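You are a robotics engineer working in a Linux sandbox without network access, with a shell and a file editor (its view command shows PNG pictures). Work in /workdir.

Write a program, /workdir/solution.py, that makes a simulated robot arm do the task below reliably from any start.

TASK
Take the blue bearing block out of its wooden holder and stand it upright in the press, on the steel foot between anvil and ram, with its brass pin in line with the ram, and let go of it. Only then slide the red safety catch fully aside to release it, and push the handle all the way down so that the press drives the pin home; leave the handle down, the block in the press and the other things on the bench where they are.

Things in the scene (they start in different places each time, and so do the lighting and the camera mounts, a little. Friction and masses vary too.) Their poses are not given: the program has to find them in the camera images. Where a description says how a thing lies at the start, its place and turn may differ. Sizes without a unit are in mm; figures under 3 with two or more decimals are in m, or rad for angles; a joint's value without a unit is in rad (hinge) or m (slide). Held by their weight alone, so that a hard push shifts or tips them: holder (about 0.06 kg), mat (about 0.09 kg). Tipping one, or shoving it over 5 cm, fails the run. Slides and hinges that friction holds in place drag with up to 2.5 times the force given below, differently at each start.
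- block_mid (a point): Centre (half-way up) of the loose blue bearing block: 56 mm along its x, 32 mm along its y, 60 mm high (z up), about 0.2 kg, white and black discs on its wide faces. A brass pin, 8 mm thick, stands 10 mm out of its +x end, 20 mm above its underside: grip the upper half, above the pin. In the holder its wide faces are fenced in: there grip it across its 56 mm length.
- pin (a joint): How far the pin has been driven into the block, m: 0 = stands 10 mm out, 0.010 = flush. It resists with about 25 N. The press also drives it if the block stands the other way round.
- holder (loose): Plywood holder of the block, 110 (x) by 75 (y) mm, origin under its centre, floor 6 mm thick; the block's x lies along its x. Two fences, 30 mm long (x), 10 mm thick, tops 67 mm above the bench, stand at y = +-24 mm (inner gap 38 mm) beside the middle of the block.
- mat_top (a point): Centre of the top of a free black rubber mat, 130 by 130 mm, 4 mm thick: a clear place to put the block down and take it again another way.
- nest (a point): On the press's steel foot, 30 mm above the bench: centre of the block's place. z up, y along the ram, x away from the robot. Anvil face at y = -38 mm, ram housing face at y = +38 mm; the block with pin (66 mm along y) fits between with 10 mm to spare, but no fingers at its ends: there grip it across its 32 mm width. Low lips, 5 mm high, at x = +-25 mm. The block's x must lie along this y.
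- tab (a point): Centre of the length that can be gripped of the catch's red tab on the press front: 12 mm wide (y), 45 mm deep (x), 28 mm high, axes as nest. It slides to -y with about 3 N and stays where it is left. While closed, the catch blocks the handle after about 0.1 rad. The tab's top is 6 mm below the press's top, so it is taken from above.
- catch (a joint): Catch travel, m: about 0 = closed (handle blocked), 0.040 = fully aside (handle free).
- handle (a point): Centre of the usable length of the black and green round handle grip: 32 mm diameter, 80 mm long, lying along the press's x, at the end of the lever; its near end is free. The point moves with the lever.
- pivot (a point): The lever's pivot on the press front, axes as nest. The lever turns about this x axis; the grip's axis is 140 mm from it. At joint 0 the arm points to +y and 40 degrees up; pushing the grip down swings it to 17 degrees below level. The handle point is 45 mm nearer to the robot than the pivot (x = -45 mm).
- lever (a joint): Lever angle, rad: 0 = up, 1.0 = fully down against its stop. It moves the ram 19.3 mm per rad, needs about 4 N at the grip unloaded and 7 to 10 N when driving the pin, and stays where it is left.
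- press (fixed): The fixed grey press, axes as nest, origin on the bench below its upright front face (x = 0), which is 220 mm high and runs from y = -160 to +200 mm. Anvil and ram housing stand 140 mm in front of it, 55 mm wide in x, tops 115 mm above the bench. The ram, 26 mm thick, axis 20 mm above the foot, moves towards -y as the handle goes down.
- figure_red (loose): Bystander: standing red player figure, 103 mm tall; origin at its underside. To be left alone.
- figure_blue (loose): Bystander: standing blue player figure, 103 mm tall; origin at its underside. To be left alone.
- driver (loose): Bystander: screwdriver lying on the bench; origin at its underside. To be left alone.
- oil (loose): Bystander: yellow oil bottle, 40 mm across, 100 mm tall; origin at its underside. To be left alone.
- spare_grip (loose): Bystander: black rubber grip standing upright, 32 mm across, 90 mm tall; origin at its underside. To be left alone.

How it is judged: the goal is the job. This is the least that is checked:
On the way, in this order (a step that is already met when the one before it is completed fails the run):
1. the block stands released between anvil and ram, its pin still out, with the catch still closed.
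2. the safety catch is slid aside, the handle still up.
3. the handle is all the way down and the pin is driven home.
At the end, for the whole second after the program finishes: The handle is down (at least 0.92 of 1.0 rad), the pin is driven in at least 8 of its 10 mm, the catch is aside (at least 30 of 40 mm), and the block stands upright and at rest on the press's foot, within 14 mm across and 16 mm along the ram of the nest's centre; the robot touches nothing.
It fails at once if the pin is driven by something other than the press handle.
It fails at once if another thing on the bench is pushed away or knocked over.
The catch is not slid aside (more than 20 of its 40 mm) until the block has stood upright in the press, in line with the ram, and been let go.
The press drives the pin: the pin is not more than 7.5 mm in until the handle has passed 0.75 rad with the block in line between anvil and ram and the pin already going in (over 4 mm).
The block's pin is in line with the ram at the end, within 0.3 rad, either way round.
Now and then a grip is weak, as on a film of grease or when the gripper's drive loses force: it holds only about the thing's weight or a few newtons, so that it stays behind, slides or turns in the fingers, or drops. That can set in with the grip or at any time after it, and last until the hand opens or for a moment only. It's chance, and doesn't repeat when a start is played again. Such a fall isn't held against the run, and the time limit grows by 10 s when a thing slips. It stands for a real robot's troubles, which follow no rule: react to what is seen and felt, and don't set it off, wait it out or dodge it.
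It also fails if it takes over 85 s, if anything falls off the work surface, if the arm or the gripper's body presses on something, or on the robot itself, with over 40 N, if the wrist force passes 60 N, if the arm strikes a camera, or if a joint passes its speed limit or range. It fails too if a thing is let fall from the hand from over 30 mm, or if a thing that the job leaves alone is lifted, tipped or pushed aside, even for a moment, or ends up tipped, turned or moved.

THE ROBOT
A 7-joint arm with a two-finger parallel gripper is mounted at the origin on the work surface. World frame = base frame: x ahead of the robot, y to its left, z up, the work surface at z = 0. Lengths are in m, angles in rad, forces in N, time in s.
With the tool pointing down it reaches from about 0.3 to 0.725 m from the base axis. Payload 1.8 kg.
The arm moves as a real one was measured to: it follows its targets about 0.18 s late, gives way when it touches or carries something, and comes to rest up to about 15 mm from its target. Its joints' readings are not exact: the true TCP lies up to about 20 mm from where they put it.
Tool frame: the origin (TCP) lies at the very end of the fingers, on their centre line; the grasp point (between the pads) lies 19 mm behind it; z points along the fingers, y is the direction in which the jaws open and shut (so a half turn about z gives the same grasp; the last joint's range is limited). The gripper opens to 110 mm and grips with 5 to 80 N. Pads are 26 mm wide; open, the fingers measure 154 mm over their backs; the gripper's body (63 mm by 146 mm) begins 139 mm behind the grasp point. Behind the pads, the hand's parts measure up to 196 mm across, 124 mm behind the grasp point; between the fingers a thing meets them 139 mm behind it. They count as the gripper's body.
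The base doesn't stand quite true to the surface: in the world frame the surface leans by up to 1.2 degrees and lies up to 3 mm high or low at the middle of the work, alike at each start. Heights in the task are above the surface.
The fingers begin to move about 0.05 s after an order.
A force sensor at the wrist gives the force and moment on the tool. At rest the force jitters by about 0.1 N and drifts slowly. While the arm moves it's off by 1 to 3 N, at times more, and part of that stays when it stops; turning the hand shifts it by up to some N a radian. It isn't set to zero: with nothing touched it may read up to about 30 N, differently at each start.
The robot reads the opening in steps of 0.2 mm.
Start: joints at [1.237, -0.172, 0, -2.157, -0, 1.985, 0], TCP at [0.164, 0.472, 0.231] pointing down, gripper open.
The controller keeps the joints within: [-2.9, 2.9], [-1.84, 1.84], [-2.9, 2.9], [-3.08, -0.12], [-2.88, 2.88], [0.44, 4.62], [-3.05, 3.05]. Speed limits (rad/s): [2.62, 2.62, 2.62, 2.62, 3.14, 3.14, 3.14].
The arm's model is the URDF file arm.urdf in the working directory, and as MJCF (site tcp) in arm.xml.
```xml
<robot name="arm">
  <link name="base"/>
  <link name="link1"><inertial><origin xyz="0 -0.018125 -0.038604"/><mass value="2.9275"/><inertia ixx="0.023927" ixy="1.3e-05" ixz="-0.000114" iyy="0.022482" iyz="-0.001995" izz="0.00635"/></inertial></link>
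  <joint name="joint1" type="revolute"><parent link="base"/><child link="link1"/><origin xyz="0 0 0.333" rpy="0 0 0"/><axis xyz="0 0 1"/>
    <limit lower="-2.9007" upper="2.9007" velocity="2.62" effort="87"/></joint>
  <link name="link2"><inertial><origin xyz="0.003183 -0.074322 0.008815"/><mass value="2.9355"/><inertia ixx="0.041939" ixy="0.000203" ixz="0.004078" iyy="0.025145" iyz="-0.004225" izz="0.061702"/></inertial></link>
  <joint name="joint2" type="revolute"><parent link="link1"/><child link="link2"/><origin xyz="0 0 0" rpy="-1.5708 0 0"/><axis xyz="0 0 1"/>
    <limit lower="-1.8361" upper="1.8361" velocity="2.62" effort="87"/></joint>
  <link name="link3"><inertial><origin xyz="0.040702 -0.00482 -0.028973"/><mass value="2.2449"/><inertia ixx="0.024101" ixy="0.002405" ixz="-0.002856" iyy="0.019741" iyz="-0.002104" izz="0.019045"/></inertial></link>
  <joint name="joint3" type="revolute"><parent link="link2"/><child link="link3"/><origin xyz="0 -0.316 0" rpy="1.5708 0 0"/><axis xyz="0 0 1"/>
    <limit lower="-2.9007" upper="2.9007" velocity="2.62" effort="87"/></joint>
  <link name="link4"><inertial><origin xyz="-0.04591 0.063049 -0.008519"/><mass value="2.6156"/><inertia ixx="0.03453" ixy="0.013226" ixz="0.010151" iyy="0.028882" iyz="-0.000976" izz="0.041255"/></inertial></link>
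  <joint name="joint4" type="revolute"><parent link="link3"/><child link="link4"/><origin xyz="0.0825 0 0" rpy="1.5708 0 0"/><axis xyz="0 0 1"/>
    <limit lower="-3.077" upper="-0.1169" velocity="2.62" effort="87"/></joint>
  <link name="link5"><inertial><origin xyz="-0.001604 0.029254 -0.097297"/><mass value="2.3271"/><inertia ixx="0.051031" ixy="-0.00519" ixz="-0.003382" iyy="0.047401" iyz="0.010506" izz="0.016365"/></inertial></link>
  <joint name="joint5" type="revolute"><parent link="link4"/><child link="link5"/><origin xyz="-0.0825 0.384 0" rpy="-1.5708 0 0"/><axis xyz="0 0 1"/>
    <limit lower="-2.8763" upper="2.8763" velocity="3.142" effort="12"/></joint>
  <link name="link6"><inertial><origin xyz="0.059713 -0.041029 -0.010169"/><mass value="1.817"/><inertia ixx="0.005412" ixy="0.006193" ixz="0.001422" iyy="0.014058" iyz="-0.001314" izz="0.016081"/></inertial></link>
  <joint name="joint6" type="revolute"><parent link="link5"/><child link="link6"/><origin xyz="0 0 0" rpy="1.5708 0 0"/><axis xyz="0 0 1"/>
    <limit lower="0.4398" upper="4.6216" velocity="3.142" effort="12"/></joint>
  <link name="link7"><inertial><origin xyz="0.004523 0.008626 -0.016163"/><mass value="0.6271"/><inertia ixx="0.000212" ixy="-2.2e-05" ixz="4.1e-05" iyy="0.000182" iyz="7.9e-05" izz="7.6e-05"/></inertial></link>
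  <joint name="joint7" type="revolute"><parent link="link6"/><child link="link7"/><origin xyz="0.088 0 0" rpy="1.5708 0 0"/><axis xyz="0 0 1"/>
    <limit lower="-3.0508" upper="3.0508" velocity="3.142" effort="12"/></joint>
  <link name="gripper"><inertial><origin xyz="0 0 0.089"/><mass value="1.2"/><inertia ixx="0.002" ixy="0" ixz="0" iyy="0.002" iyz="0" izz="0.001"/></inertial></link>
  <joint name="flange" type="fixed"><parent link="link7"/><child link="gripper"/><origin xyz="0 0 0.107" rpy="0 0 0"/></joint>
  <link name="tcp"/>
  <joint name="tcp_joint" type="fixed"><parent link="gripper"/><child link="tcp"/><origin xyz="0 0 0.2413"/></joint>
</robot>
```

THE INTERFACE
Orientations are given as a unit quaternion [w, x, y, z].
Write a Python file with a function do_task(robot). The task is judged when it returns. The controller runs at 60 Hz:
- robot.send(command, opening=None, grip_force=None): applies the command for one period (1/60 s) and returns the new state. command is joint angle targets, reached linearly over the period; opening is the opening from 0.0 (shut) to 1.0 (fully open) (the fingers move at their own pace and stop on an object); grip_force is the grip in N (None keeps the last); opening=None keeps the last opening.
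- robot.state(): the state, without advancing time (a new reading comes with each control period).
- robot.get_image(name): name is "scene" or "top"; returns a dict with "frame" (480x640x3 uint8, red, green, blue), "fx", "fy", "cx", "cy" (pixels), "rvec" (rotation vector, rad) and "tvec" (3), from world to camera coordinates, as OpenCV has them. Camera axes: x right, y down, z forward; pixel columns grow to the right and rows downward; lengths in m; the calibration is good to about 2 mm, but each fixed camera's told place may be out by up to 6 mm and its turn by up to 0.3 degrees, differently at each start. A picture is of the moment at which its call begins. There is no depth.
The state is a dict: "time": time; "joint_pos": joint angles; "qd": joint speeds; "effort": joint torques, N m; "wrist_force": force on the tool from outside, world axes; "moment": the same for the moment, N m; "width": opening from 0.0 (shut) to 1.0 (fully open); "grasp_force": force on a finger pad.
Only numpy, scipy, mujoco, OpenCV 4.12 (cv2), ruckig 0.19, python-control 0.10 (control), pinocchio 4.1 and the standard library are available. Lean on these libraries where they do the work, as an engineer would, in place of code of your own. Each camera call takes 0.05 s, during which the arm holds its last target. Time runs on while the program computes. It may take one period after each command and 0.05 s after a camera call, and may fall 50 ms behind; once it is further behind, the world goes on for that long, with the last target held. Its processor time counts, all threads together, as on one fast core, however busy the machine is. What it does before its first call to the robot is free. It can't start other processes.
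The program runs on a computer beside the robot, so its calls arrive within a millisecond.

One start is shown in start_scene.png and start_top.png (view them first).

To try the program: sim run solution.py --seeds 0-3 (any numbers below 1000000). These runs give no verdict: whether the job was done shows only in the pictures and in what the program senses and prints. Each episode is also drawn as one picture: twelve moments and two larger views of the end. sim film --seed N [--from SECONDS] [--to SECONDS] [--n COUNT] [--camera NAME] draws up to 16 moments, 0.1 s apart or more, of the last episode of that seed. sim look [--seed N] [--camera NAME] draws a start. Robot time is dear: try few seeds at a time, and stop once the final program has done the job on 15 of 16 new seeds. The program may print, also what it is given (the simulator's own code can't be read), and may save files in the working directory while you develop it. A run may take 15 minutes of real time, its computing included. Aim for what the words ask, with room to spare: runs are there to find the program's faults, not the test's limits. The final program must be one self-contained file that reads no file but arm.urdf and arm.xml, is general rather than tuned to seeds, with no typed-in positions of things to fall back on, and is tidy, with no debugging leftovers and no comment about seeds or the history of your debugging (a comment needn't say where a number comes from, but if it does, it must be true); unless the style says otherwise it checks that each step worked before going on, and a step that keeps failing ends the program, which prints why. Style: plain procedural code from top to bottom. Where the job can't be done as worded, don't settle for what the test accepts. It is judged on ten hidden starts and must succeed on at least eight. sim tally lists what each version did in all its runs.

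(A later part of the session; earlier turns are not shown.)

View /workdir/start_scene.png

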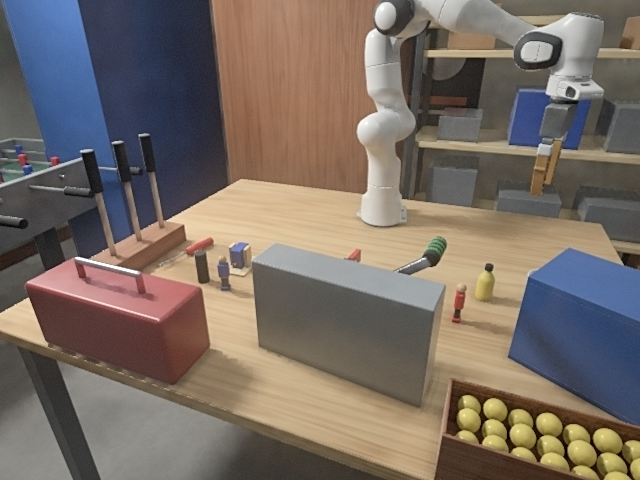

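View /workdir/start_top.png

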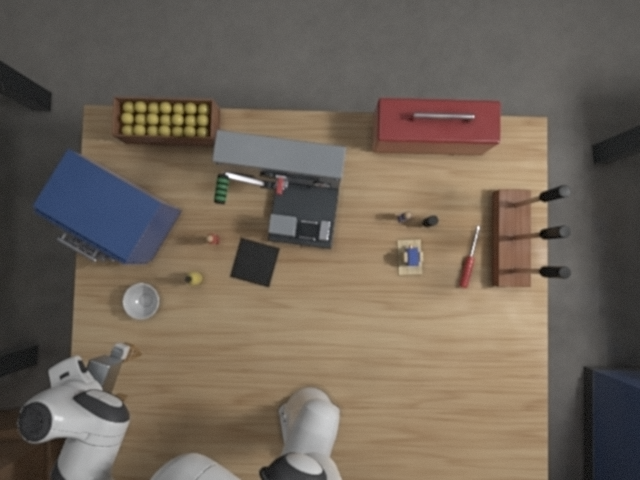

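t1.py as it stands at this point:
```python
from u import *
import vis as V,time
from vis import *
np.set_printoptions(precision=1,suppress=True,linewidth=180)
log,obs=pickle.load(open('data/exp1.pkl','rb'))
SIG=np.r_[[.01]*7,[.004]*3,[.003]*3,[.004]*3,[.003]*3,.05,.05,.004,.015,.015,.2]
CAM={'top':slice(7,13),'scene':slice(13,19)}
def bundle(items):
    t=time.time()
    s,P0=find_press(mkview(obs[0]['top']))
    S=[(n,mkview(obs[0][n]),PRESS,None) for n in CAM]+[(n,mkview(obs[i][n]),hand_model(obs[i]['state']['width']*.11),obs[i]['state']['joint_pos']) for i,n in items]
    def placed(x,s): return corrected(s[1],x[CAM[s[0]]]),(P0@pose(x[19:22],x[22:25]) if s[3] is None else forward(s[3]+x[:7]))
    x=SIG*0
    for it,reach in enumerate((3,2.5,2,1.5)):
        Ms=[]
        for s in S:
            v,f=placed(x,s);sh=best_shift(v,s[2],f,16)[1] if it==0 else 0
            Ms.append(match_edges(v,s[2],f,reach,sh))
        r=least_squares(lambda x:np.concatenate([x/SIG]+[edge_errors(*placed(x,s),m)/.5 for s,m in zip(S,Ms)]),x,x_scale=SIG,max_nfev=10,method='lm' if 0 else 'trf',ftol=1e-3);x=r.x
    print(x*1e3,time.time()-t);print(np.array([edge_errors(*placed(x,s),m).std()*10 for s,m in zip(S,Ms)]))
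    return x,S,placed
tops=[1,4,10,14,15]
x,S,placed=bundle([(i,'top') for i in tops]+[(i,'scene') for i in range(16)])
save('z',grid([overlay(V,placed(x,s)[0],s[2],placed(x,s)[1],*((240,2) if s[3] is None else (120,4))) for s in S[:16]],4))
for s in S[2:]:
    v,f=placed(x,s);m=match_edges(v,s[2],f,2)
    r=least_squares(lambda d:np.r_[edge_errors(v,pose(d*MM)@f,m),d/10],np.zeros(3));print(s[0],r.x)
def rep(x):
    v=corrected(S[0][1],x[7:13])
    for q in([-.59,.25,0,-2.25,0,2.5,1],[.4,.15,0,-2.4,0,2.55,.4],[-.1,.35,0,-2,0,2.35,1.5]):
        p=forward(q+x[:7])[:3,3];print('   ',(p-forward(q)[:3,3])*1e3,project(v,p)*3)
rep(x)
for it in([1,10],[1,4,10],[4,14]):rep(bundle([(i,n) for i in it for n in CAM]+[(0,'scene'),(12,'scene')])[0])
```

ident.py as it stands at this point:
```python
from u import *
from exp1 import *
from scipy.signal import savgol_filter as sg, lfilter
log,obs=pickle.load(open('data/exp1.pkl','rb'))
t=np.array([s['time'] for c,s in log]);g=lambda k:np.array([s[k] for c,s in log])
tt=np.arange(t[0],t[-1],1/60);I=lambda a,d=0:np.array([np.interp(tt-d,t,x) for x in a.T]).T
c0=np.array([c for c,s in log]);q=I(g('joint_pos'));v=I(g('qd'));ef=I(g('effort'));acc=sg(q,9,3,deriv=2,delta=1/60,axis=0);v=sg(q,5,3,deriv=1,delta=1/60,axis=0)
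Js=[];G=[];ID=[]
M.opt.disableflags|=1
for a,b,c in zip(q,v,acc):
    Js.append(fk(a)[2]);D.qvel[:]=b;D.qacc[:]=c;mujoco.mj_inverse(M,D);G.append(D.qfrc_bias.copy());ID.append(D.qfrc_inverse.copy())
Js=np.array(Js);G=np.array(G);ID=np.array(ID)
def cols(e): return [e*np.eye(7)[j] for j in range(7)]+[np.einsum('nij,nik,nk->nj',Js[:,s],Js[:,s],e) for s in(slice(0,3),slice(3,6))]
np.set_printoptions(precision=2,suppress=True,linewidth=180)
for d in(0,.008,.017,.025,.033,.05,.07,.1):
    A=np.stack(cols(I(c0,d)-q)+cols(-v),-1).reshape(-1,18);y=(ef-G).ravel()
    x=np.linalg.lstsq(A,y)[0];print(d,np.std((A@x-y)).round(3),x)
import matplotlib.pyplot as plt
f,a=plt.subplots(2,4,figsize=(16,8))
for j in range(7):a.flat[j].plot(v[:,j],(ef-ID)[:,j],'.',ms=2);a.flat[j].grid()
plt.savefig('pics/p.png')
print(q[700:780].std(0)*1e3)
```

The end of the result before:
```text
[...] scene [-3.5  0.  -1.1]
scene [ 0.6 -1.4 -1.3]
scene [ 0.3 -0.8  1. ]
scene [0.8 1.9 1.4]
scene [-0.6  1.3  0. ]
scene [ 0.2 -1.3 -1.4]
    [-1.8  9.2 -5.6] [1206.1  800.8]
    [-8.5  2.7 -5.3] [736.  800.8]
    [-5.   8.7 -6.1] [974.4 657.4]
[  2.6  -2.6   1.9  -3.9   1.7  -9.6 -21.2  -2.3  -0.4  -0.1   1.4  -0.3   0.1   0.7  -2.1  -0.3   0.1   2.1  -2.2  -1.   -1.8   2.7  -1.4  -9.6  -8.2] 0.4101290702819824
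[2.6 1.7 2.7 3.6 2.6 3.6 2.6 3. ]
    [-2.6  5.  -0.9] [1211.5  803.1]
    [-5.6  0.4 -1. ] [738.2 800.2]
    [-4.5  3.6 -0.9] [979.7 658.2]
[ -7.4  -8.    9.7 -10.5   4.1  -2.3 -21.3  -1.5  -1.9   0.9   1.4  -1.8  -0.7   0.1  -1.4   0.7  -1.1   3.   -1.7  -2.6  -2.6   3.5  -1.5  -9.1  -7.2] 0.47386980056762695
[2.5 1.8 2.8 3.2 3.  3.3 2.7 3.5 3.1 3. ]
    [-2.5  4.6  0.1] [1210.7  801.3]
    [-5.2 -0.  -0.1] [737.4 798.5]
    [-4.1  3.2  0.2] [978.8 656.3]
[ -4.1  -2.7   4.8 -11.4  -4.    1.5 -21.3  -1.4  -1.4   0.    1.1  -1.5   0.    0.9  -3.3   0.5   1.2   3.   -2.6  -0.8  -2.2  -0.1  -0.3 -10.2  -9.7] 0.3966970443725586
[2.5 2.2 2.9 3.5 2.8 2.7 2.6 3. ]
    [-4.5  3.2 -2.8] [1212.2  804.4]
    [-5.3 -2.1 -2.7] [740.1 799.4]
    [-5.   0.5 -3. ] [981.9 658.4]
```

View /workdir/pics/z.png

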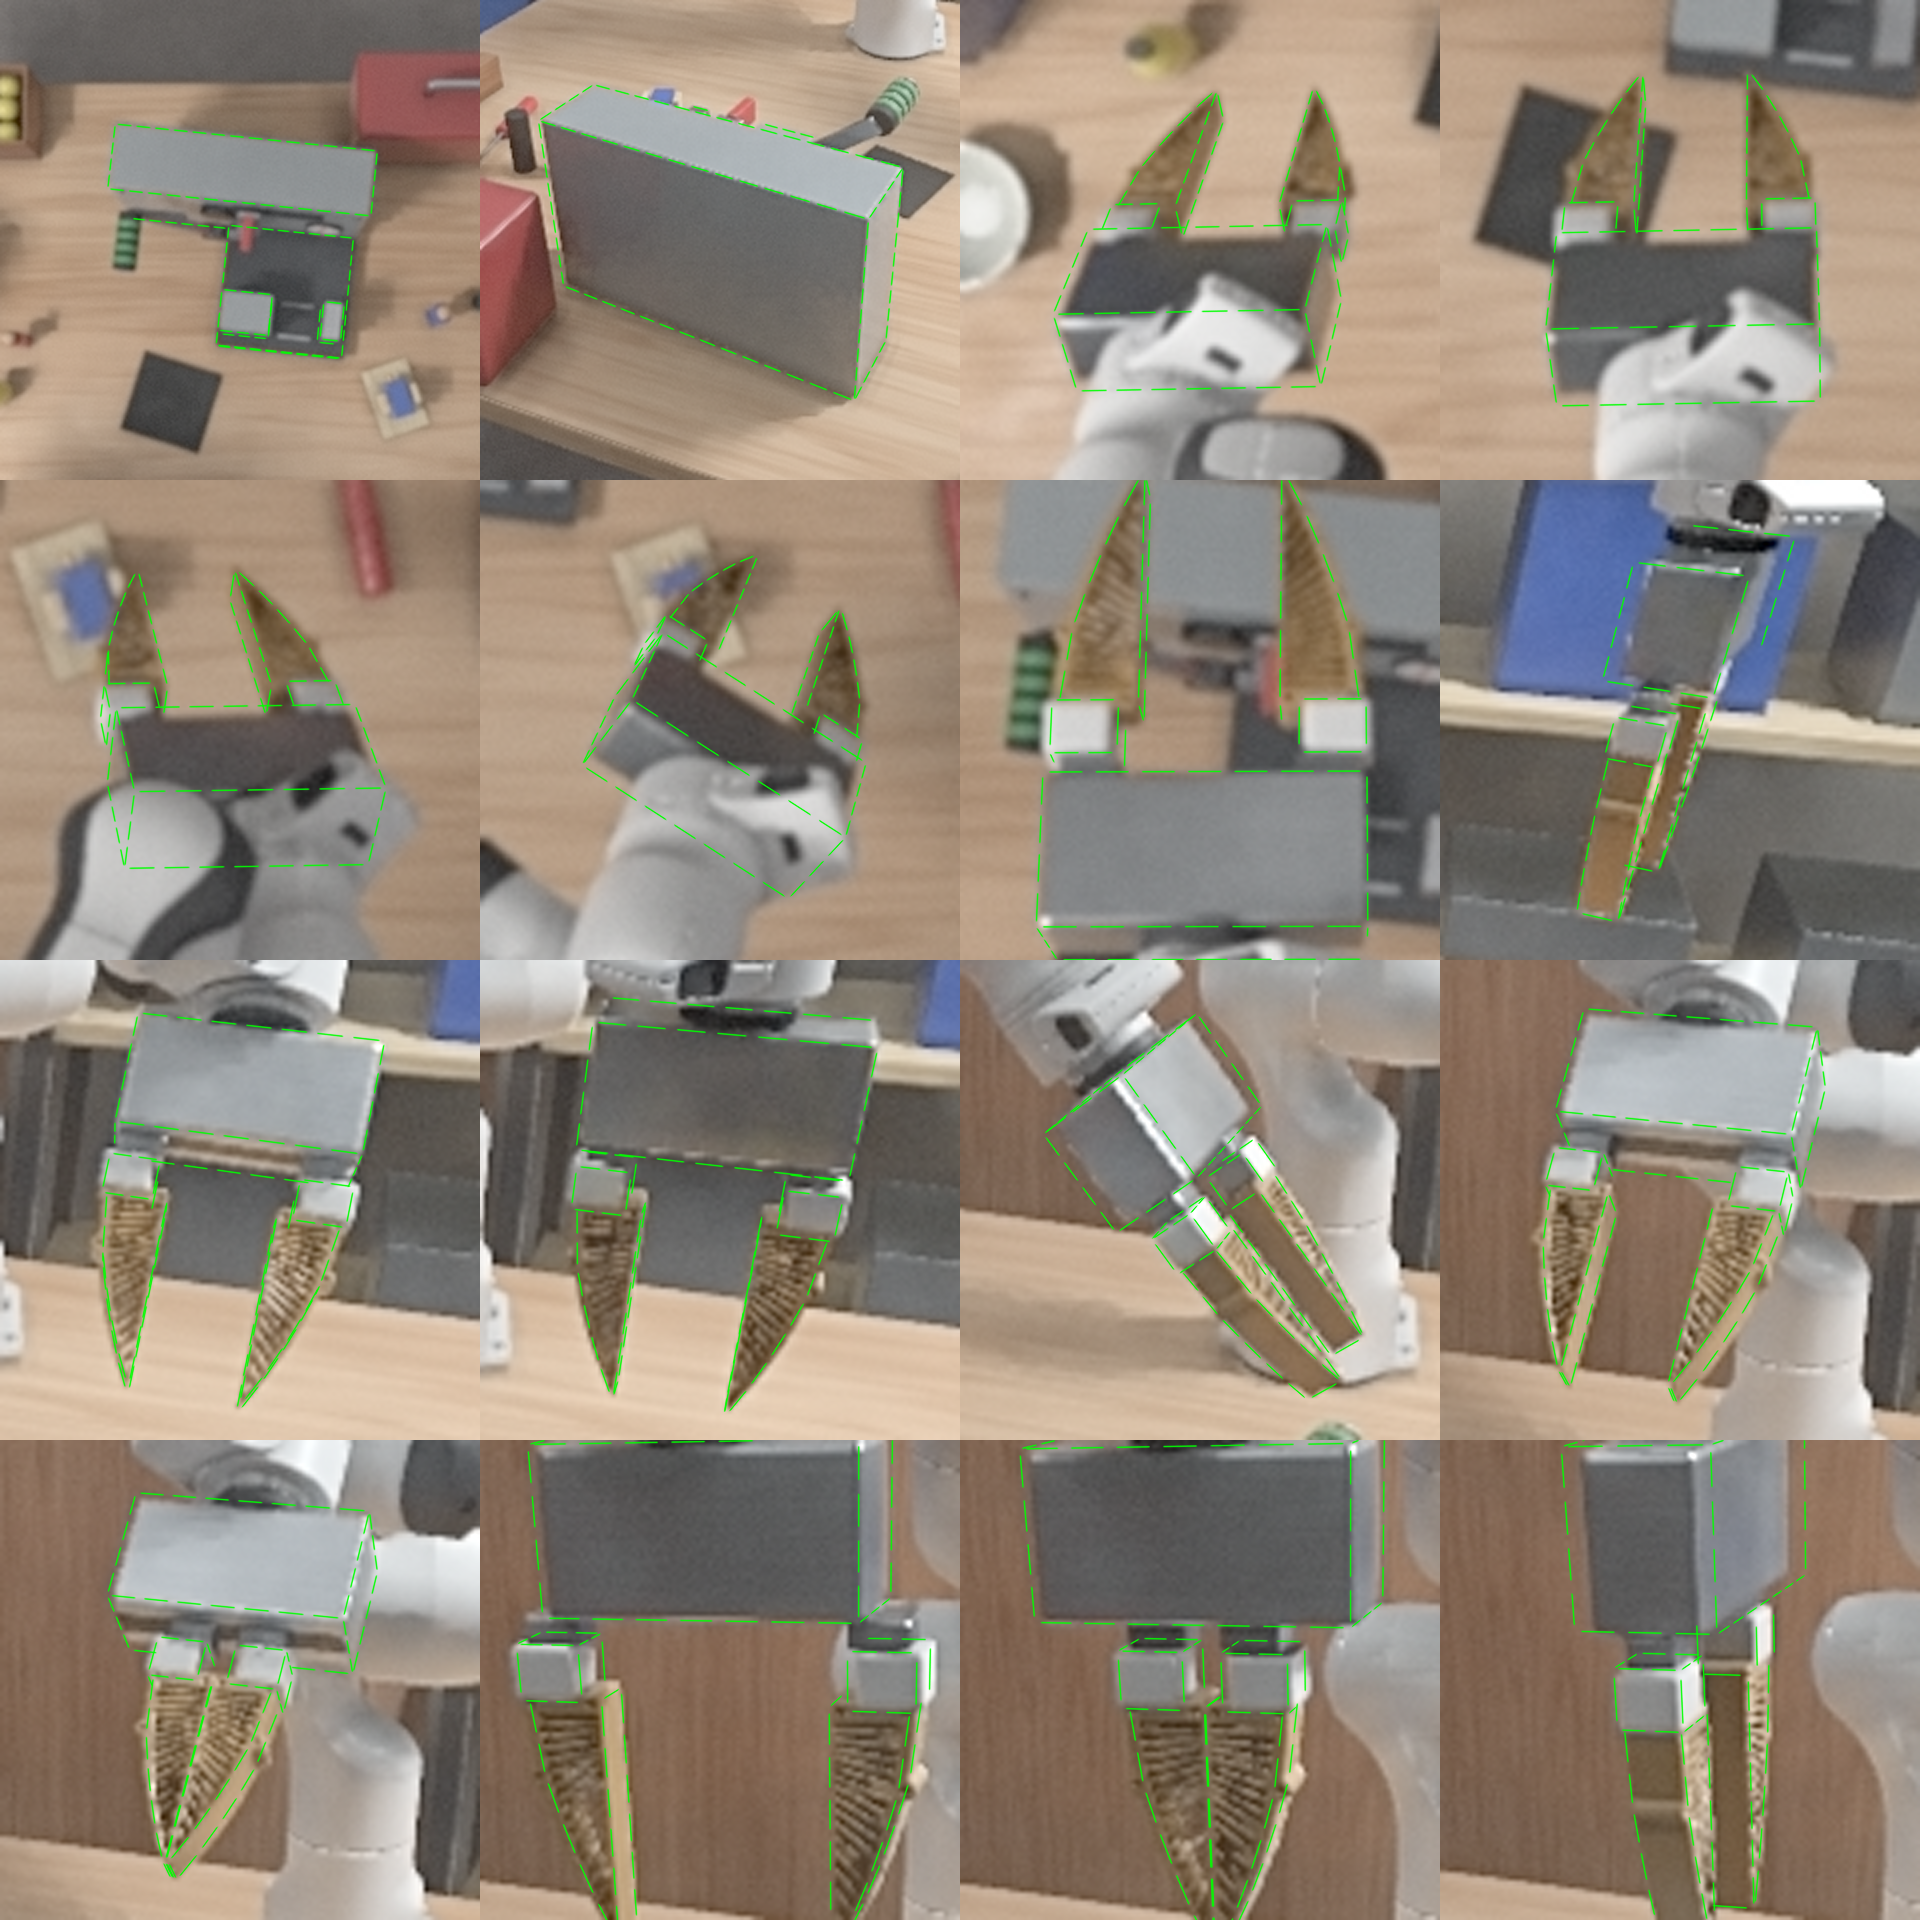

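```bash
cd /workdir; cat > t2.py <<'E'
exec(open('t1.py').read().split('tops=')[0])
H=dict(bx=25,by=73,b0=-230,b1=-158,fx=13,f0=0,p0=1.5,p1=11,p2=19,p3=26,p4=32,p5=37,wx=15,wy0=9,wy1=41,w0=-143,w1=-117)
def hand_model(gap,H=H):
    h=type('h',(),H)
    profile = [(h.f0, 0), (h.f0+1.5, 0), (h.p1, -20), (h.p2, -40), (h.p3, -60), (h.p4, -80), (h.p5, -120), (h.f0, -120)]
    half = gap / MM / 2
    solids = [box((-h.bx, h.bx), (-h.by, h.by), (h.b0,h.b1))]
    for side in (-1, 1):
        solids.append(MM * np.array([(x, side * (half + y), z) for x in (-h.fx,h.fx) for y, z in profile]))
        solids.append(box((-h.wx,h.wx), (side * (half + h.wy0), side * (half + h.wy1)), (h.w0,h.w1)))
    return edge_model(solids, 0.02)
items=[(i,'top') for i in [1,4,5,10,14,15]]+[(i,'scene') for i in range(16)]
for it in range(4):
    x,S,placed=bundle(items)
    def score(H):
        t=0
        for s,(i,n) in zip(S[2:],items):
            v,f=placed(x,s);_,px,al,ac=visible_edges(v,hand_model(obs[i]['state']['width']*.11,H),f)
            sp=px[:,None]+al[:,None]*np.linspace(-1,1,5)[:,None]
            c=np.linalg.norm((sample(v['frame'],sp+.75*ac[:,None])-sample(v['frame'],sp-.75*ac[:,None])).mean(1),axis=1);t+=np.mean(c/(c+50))
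        return t
    for k in H:
        if k=='p0':continue
        ds=np.arange(-2,2.1,.5);H[k]+=float(ds[np.argmax([score(dict(H,**{k:H[k]+d})) for d in ds])])
    print(H)
exec('x,S,placed=bundle(items)\n'+open('t1.py').read().split('range(16)])\n')[1])
E
OMP_NUM_THREADS=1 python3 t2.py
```

```bash
cd /workdir; cat > t3.py <<'E'
exec(open('t1.py').read().split('tops=')[0])
H=dict(u0=0,u1=90,uy0=-160,uy1=200,uz=220,f0=-188,fy0=-153,fy1=42,h0=-170,h1=-110,hy0=-37,hy1=37,a0=-167.5,a1=-112.5,ay0=-143,ay1=-113)
def pm(H):
    h=type('h',(),H)
    return edge_model([box((h.u0,h.u1),(h.uy0,h.uy1),(0,h.uz)),box((h.f0,0),(h.fy0,h.fy1),(0,30)),box((h.h0,h.h1),(h.hy0,h.hy1),(110,115)),box((h.a0,h.a1),(h.ay0,h.ay1),(110,115))],.025)
L=[load(s) for s in range(24)]
pr=print
for it in range(2):
    PRESS=pm(H);R=[];print=lambda *a:0
    for d in L:
        obs=[d];x,S,placed=bundle([]);R.append([placed(x,s) for s in S])
    def score(H):
        t=0;m=pm(H)
        for v,f in sum(R,[]):
            _,px,al,ac=visible_edges(v,m,f)
            sp=px[:,None]+al[:,None]*np.linspace(-1,1,5)[:,None]
            c=np.linalg.norm((sample(v['frame'],sp+.75*ac[:,None])-sample(v['frame'],sp-.75*ac[:,None])).mean(1),axis=1);t+=np.mean(c/(c+50))
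        return t
    for k in list(H)[5:]+['u1']:
        ds=np.arange(-2,2.1,.5);H[k]+=float(ds[np.argmax([score(dict(H,**{k:H[k]+d})) for d in ds])])
    pr(H)
for r in R: f=r[0][1];pr(f[:3,3]*1e3,f[:2,2]*1e3,np.arctan2(f[1,0],f[0,0]).round(2),[round(float(best_shift(v,PRESS,f,0)[0]),2) for v,f in r])
pickle.dump(R,open('data/press.pkl','wb'))
import matplotlib.pyplot as plt
f,a=plt.subplots(2,3,figsize=(21,13));a=a.flat
def av(k,P):return np.clip(np.mean([sample(r[k][0]['frame'],project(r[k][0],apply(r[k][1],P))) for r in R],0)/255,0,1)**.7
for ax,z,(y0,y1,x0,x1) in zip(a[:4],(.035,.115,.214,.235),[(60,-160,-200,-60)]*2+[(60,-60,-100,20),(220,100,-120,0)]):
    y,x=np.meshgrid(np.linspace(y0,y1,400)*MM,np.linspace(x1,x0,400)*MM)
    ax.imshow(av(0,np.stack([x,y,x*0+z],-1)),extent=(y0,y1,x0,x1));ax.grid(alpha=.3);ax.set_title(z);ax.locator_params(nbins=12)
for ax,x in zip(a[4:],(-.07,-.025)):
    y,z=np.meshgrid(np.linspace(.22,-.03,600),np.linspace(.3,.16,400))
    ax.imshow(av(1,np.stack([y*0+x,y,z],-1)),extent=(220,-30,160,300));ax.grid(alpha=.3);ax.locator_params(nbins=14)
plt.tight_layout();plt.savefig('pics/p.png')
E
OMP_NUM_THREADS=1 python3 t3.py
```

View /workdir/pics/p.png

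```text
[ -6.2   5.5  12.6 -12.2  21.8   9.1 -28.7  -0.4  -3.9   2.4  -1.3  -1.6   0.1   0.2  -6.1   1.9   1.8   2.2  -3.2   0.6   0.2  -2.5  -0.4  -9.1 -11.1] 1.0453705787658691
[2.4 2.2 3.2 3.1 2.8 2.8 3.  3.2 3.  3.3 3.2 2.9 3.1 2.9 3.  3.  3.4 2.9 3.2 3.4 3.  3.1 2.7 3.3]
{'bx': 23.5, 'by': 72.5, 'b0': -229.5, 'b1': -158.5, 'fx': 13.0, 'f0': 0.0, 'p0': 1.5, 'p1': 13.0, 'p2': 21.0, 'p3': 28.0, 'p4': 34.0, 'p5': 39.0, 'wx': 14.0, 'wy0': 9.5, 'wy1': 43.0, 'w0': -143.5, 'w1': -119.0}
[ -5.4   7.8  11.2 -12.6  23.9   7.1 -34.1  -1.3  -3.8  -0.7   0.5  -1.1   1.4   0.8  -6.8  -1.2   1.9   1.6  -2.9  -1.6  -0.6  -4.7   0.4  -9.1 -12.4] 1.0223157405853271
[2.6 2.2 2.8 3.  2.7 2.5 2.6 3.  2.8 2.9 2.8 2.8 2.7 2.7 2.8 3.  2.6 2.6 2.7 2.9 2.3 2.9 2.4 3. ]
{'bx': 24.0, 'by': 72.5, 'b0': -229.5, 'b1': -158.5, 'fx': 13.0, 'f0': 0.0, 'p0': 1.5, 'p1': 13.0, 'p2': 23.0, 'p3': 29.5, 'p4': 36.0, 'p5': 40.0, 'wx': 13.5, 'wy0': 9.5, 'wy1': 43.0, 'w0': -144.0, 'w1': -119.5}
[ -4.5   8.4  10.2 -10.7  23.6   5.6 -35.9  -1.3  -4.1   0.2  -0.3  -1.2   1.2   0.8  -7.   -0.1   1.6   1.8  -3.2  -0.9  -0.7  -4.2  -0.3  -8.9 -11.1] 0.7528750896453857
[2.5 2.2 3.  3.  2.7 2.5 2.7 2.7 2.8 2.8 2.7 2.8 2.6 2.6 2.6 2.8 2.7 2.6 2.6 2.8 2.4 2.6 2.3 2.6]
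{'bx': 24.0, 'by': 72.5, 'b0': -230.0, 'b1': -159.0, 'fx': 13.0, 'f0': 0.0, 'p0': 1.5, 'p1': 13.0, 'p2': 22.0, 'p3': 29.5, 'p4': 37.0, 'p5': 40.0, 'wx': 13.5, 'wy0': 9.5, 'wy1': 43.0, 'w0': -144.0, 'w1': -119.5}
[ -4.5   9.   10.1 -10.4  24.    5.4 -36.5  -1.9  -4.9   1.   -1.   -0.8   1.    0.7  -7.3   0.1   1.2   1.8  -2.8  -0.8  -0.4  -4.1  -0.1  -8.5 -11.7] 0.9842689037322998
[2.5 2.2 3.  3.  2.7 2.5 2.7 2.9 2.8 2.8 2.8 2.7 2.7 2.6 2.5 2.8 2.7 2.6 2.5 2.8 2.3 2.7 2.3 2.8]
{'bx': 24.0, 'by': 72.5, 'b0': -230.0, 'b1': -159.0, 'fx': 13.0, 'f0': 0.0, 'p0': 1.5, 'p1': 12.5, 'p2': 22.0, 'p3': 27.5, 'p4': 37.0, 'p5': 40.0, 'wx': 13.5, 'wy0': 9.5, 'wy1': 43.0, 'w0': -144.5, 'w1': -119.5}
[ -4.5   8.9  10.  -10.4  24.1   5.1 -36.8  -1.8  -4.8   0.9  -0.8  -0.9   0.9   0.7  -7.4  -0.2   1.    1.8  -2.7  -1.1  -0.6  -4.1  -0.4  -8.3 -11.4] 0.814610481262207
[2.5 2.2 2.9 3.1 2.7 2.5 2.7 2.8 2.8 2.9 2.8 2.7 2.7 2.6 2.5 2.9 2.7 2.7 2.6 2.8 2.3 2.7 2.2 2.8]
top [-0.5  1.1 -3.1]
top [ 0.3 -0.2 -0.9]
top [ 0.1 -0.3 -2.9]
top [ 0.1 -0.1  0.4]
top [-0.1  0.3 -0.8]
top [-0.   0.1  0.6]
scene [-0.3 -0.1  1.3]
scene [ 2.8 -0.2  0.8]
scene [ 0.3  0.1 -0. ]
scene [-0.6 -0.5 -0.1]
scene [-2.8 -0.2 -0.9]
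scene [-2.5 -0.9 -0.9]
scene [0.4 0.1 0.1]
scene [-0.4 -0.2  0.1]
scene [-1.8 -0.6 -0.6]
scene [0.3 0.3 1. ]
scene [-1.1 -0.3  0. ]
scene [-1.5 -1.8 -1.6]
scene [-1.9 -1.  -0.3]
scene [1.1 0.7 0.9]
scene [0.7 0.5 0.3]
scene [-1.6 -0.8 -0. ]
    [-2.4  9.9 -8.2] [1205.2  802. ]
    [-9.4  2.6 -7.7] [736.8 802.6]
    [-5.8  9.  -9.2] [974.1 659.3]
[ -2.    4.1   7.5  -3.3  12.7  -5.2 -30.2  -2.1  -1.4   1.8  -0.   -0.7  -0.    0.7  -3.9   2.7   1.1   2.6  -2.9   0.9  -0.9   0.5  -1.  -10.3  -9.5] 0.32787513732910156
[2.3 2.1 3.  2.7 2.5 2.6 2.6 2.4]
    [-1.4  7.2 -3.9] [1208.4  803. ]
    [-6.6  2.2 -3.7] [736.8 802.2]
    [-4.2  6.6 -4.3] [976.4 659.5]
[ -5.1   4.   10.3  -6.2  15.3  -0.6 -30.5  -1.3  -2.6   2.1  -0.1  -1.4  -0.    0.6  -4.5   2.8   1.2   2.6  -2.9  -0.2  -0.8  -0.8  -0.5  -8.8 -10.4] 0.38951992988586426
[2.4 2.2 3.  2.7 3.1 2.4 2.5 2.5 2.8 2.4]
    [-1.3  7.5 -4.5] [1207.6  801.9]
    [-6.8  2.4 -4.3] [736.6 801.5]
    [-4.2  7.1 -5. ] [975.8 658.6]
[ -4.5   5.3   8.8  -7.3  15.1   0.6 -29.6  -1.4  -3.1   2.1   0.2  -1.3   1.    1.2  -4.3   2.1   2.1   2.4  -3.5  -0.7  -1.1  -1.9   0.3  -8.9 -12.5] 0.33889007568359375
[2.5 2.2 3.  2.4 2.8 2.4 2.8 2.4]
    [-2.2  7.4 -5.6] [1207.4  802. ]
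    [-7.3  1.6 -5.2] [737.3 800.7]
    [-4.8  6.5 -6.1] [976.3 658.4]
```

```text
{'u0': 0, 'u1': 90.0, 'uy0': -160, 'uy1': 200, 'uz': 220, 'f0': -188.5, 'fy0': -155.0, 'fy1': 43.0, 'h0': -168.0, 'h1': -111.0, 'hy0': -39.0, 'hy1': 37.0, 'a0': -167.0, 'a1': -112.0, 'ay0': -141.0, 'ay1': -113.0}
{'u0': 0, 'u1': 90.0, 'uy0': -160, 'uy1': 200, 'uz': 220, 'f0': -188.5, 'fy0': -155.5, 'fy1': 44.0, 'h0': -168.0, 'h1': -110.5, 'hy0': -39.5, 'hy1': 35.5, 'a0': -167.0, 'a1': -112.0, 'ay0': -140.0, 'ay1': -113.5}
[707.3 -31.1   0.8] [-9.5 -2.1] -0.12 [0.5, 0.51]
[689.   16.6  -3.2] [-6.1  2.5] 0.11 [0.45, 0.6]
[680.5  42.2  -2.8] [ 2.2 -1.8] -0.1 [0.51, 0.54]
[661.3 -42.6  -2.2] [4.8 5.6] 0.03 [0.48, 0.49]
[699.2  68.7  -0.9] [-11.7   3.1] -0.1 [0.51, 0.56]
[662.8  -0.9  -1.6] [-11.    0.1] -0.05 [0.5, 0.56]
[624.7  34.5  -2.8] [-13.2  -1.1] -0.03 [0.43, 0.57]
[688.4  71.   -0.7] [3.8 3.3] -0.06 [0.46, 0.47]
[651.8  66.7  -4. ] [-9.3  6.9] 0.07 [0.5, 0.6]
[659.3  20.6  -2.4] [-7.9 -4.1] 0.06 [0.49, 0.59]
[667.7  36.3  -3.3] [-14.2  -2.8] -0.09 [0.45, 0.51]
[602.3 -16.4  -3.7] [-8.9  4.4] -0.11 [0.51, 0.6]
[706.9  27.2  -4.7] [1.1 3.1] -0.08 [0.51, 0.56]
[679.1  11.5   0.2] [-5.6 -1.6] -0.06 [0.43, 0.49]
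[658.8 -33.4  -2.5] [ 6.5 -0.6] 0.09 [0.47, 0.45]
[674.6 118.6  -3. ] [5.8 1.9] -0.1 [0.42, 0.55]
[628.5  79.8  -5.1] [1.2 4.2] -0.02 [0.5, 0.56]
[678.1   3.2  -1.7] [-11.2  -3.3] -0.03 [0.48, 0.54]
[658.2  34.5  -5.2] [-12.8  -1. ] -0.1 [0.48, 0.56]
[622.7 112.5  -2.9] [ 4.3 -1.5] -0.1 [0.42, 0.57]
[674.9   2.2  -0.2] [-5.9  6.2] 0.01 [0.5, 0.59]
[671.3  92.3   0.4] [ 3.5 -4.9] -0.1 [0.41, 0.48]
[638.4  21.7  -2. ] [ 8.8 -2.1] 0.03 [0.46, 0.41]
[696.6  23.2  -1.7] [ 1.1 -6.8] -0.1 [0.45, 0.49]
```

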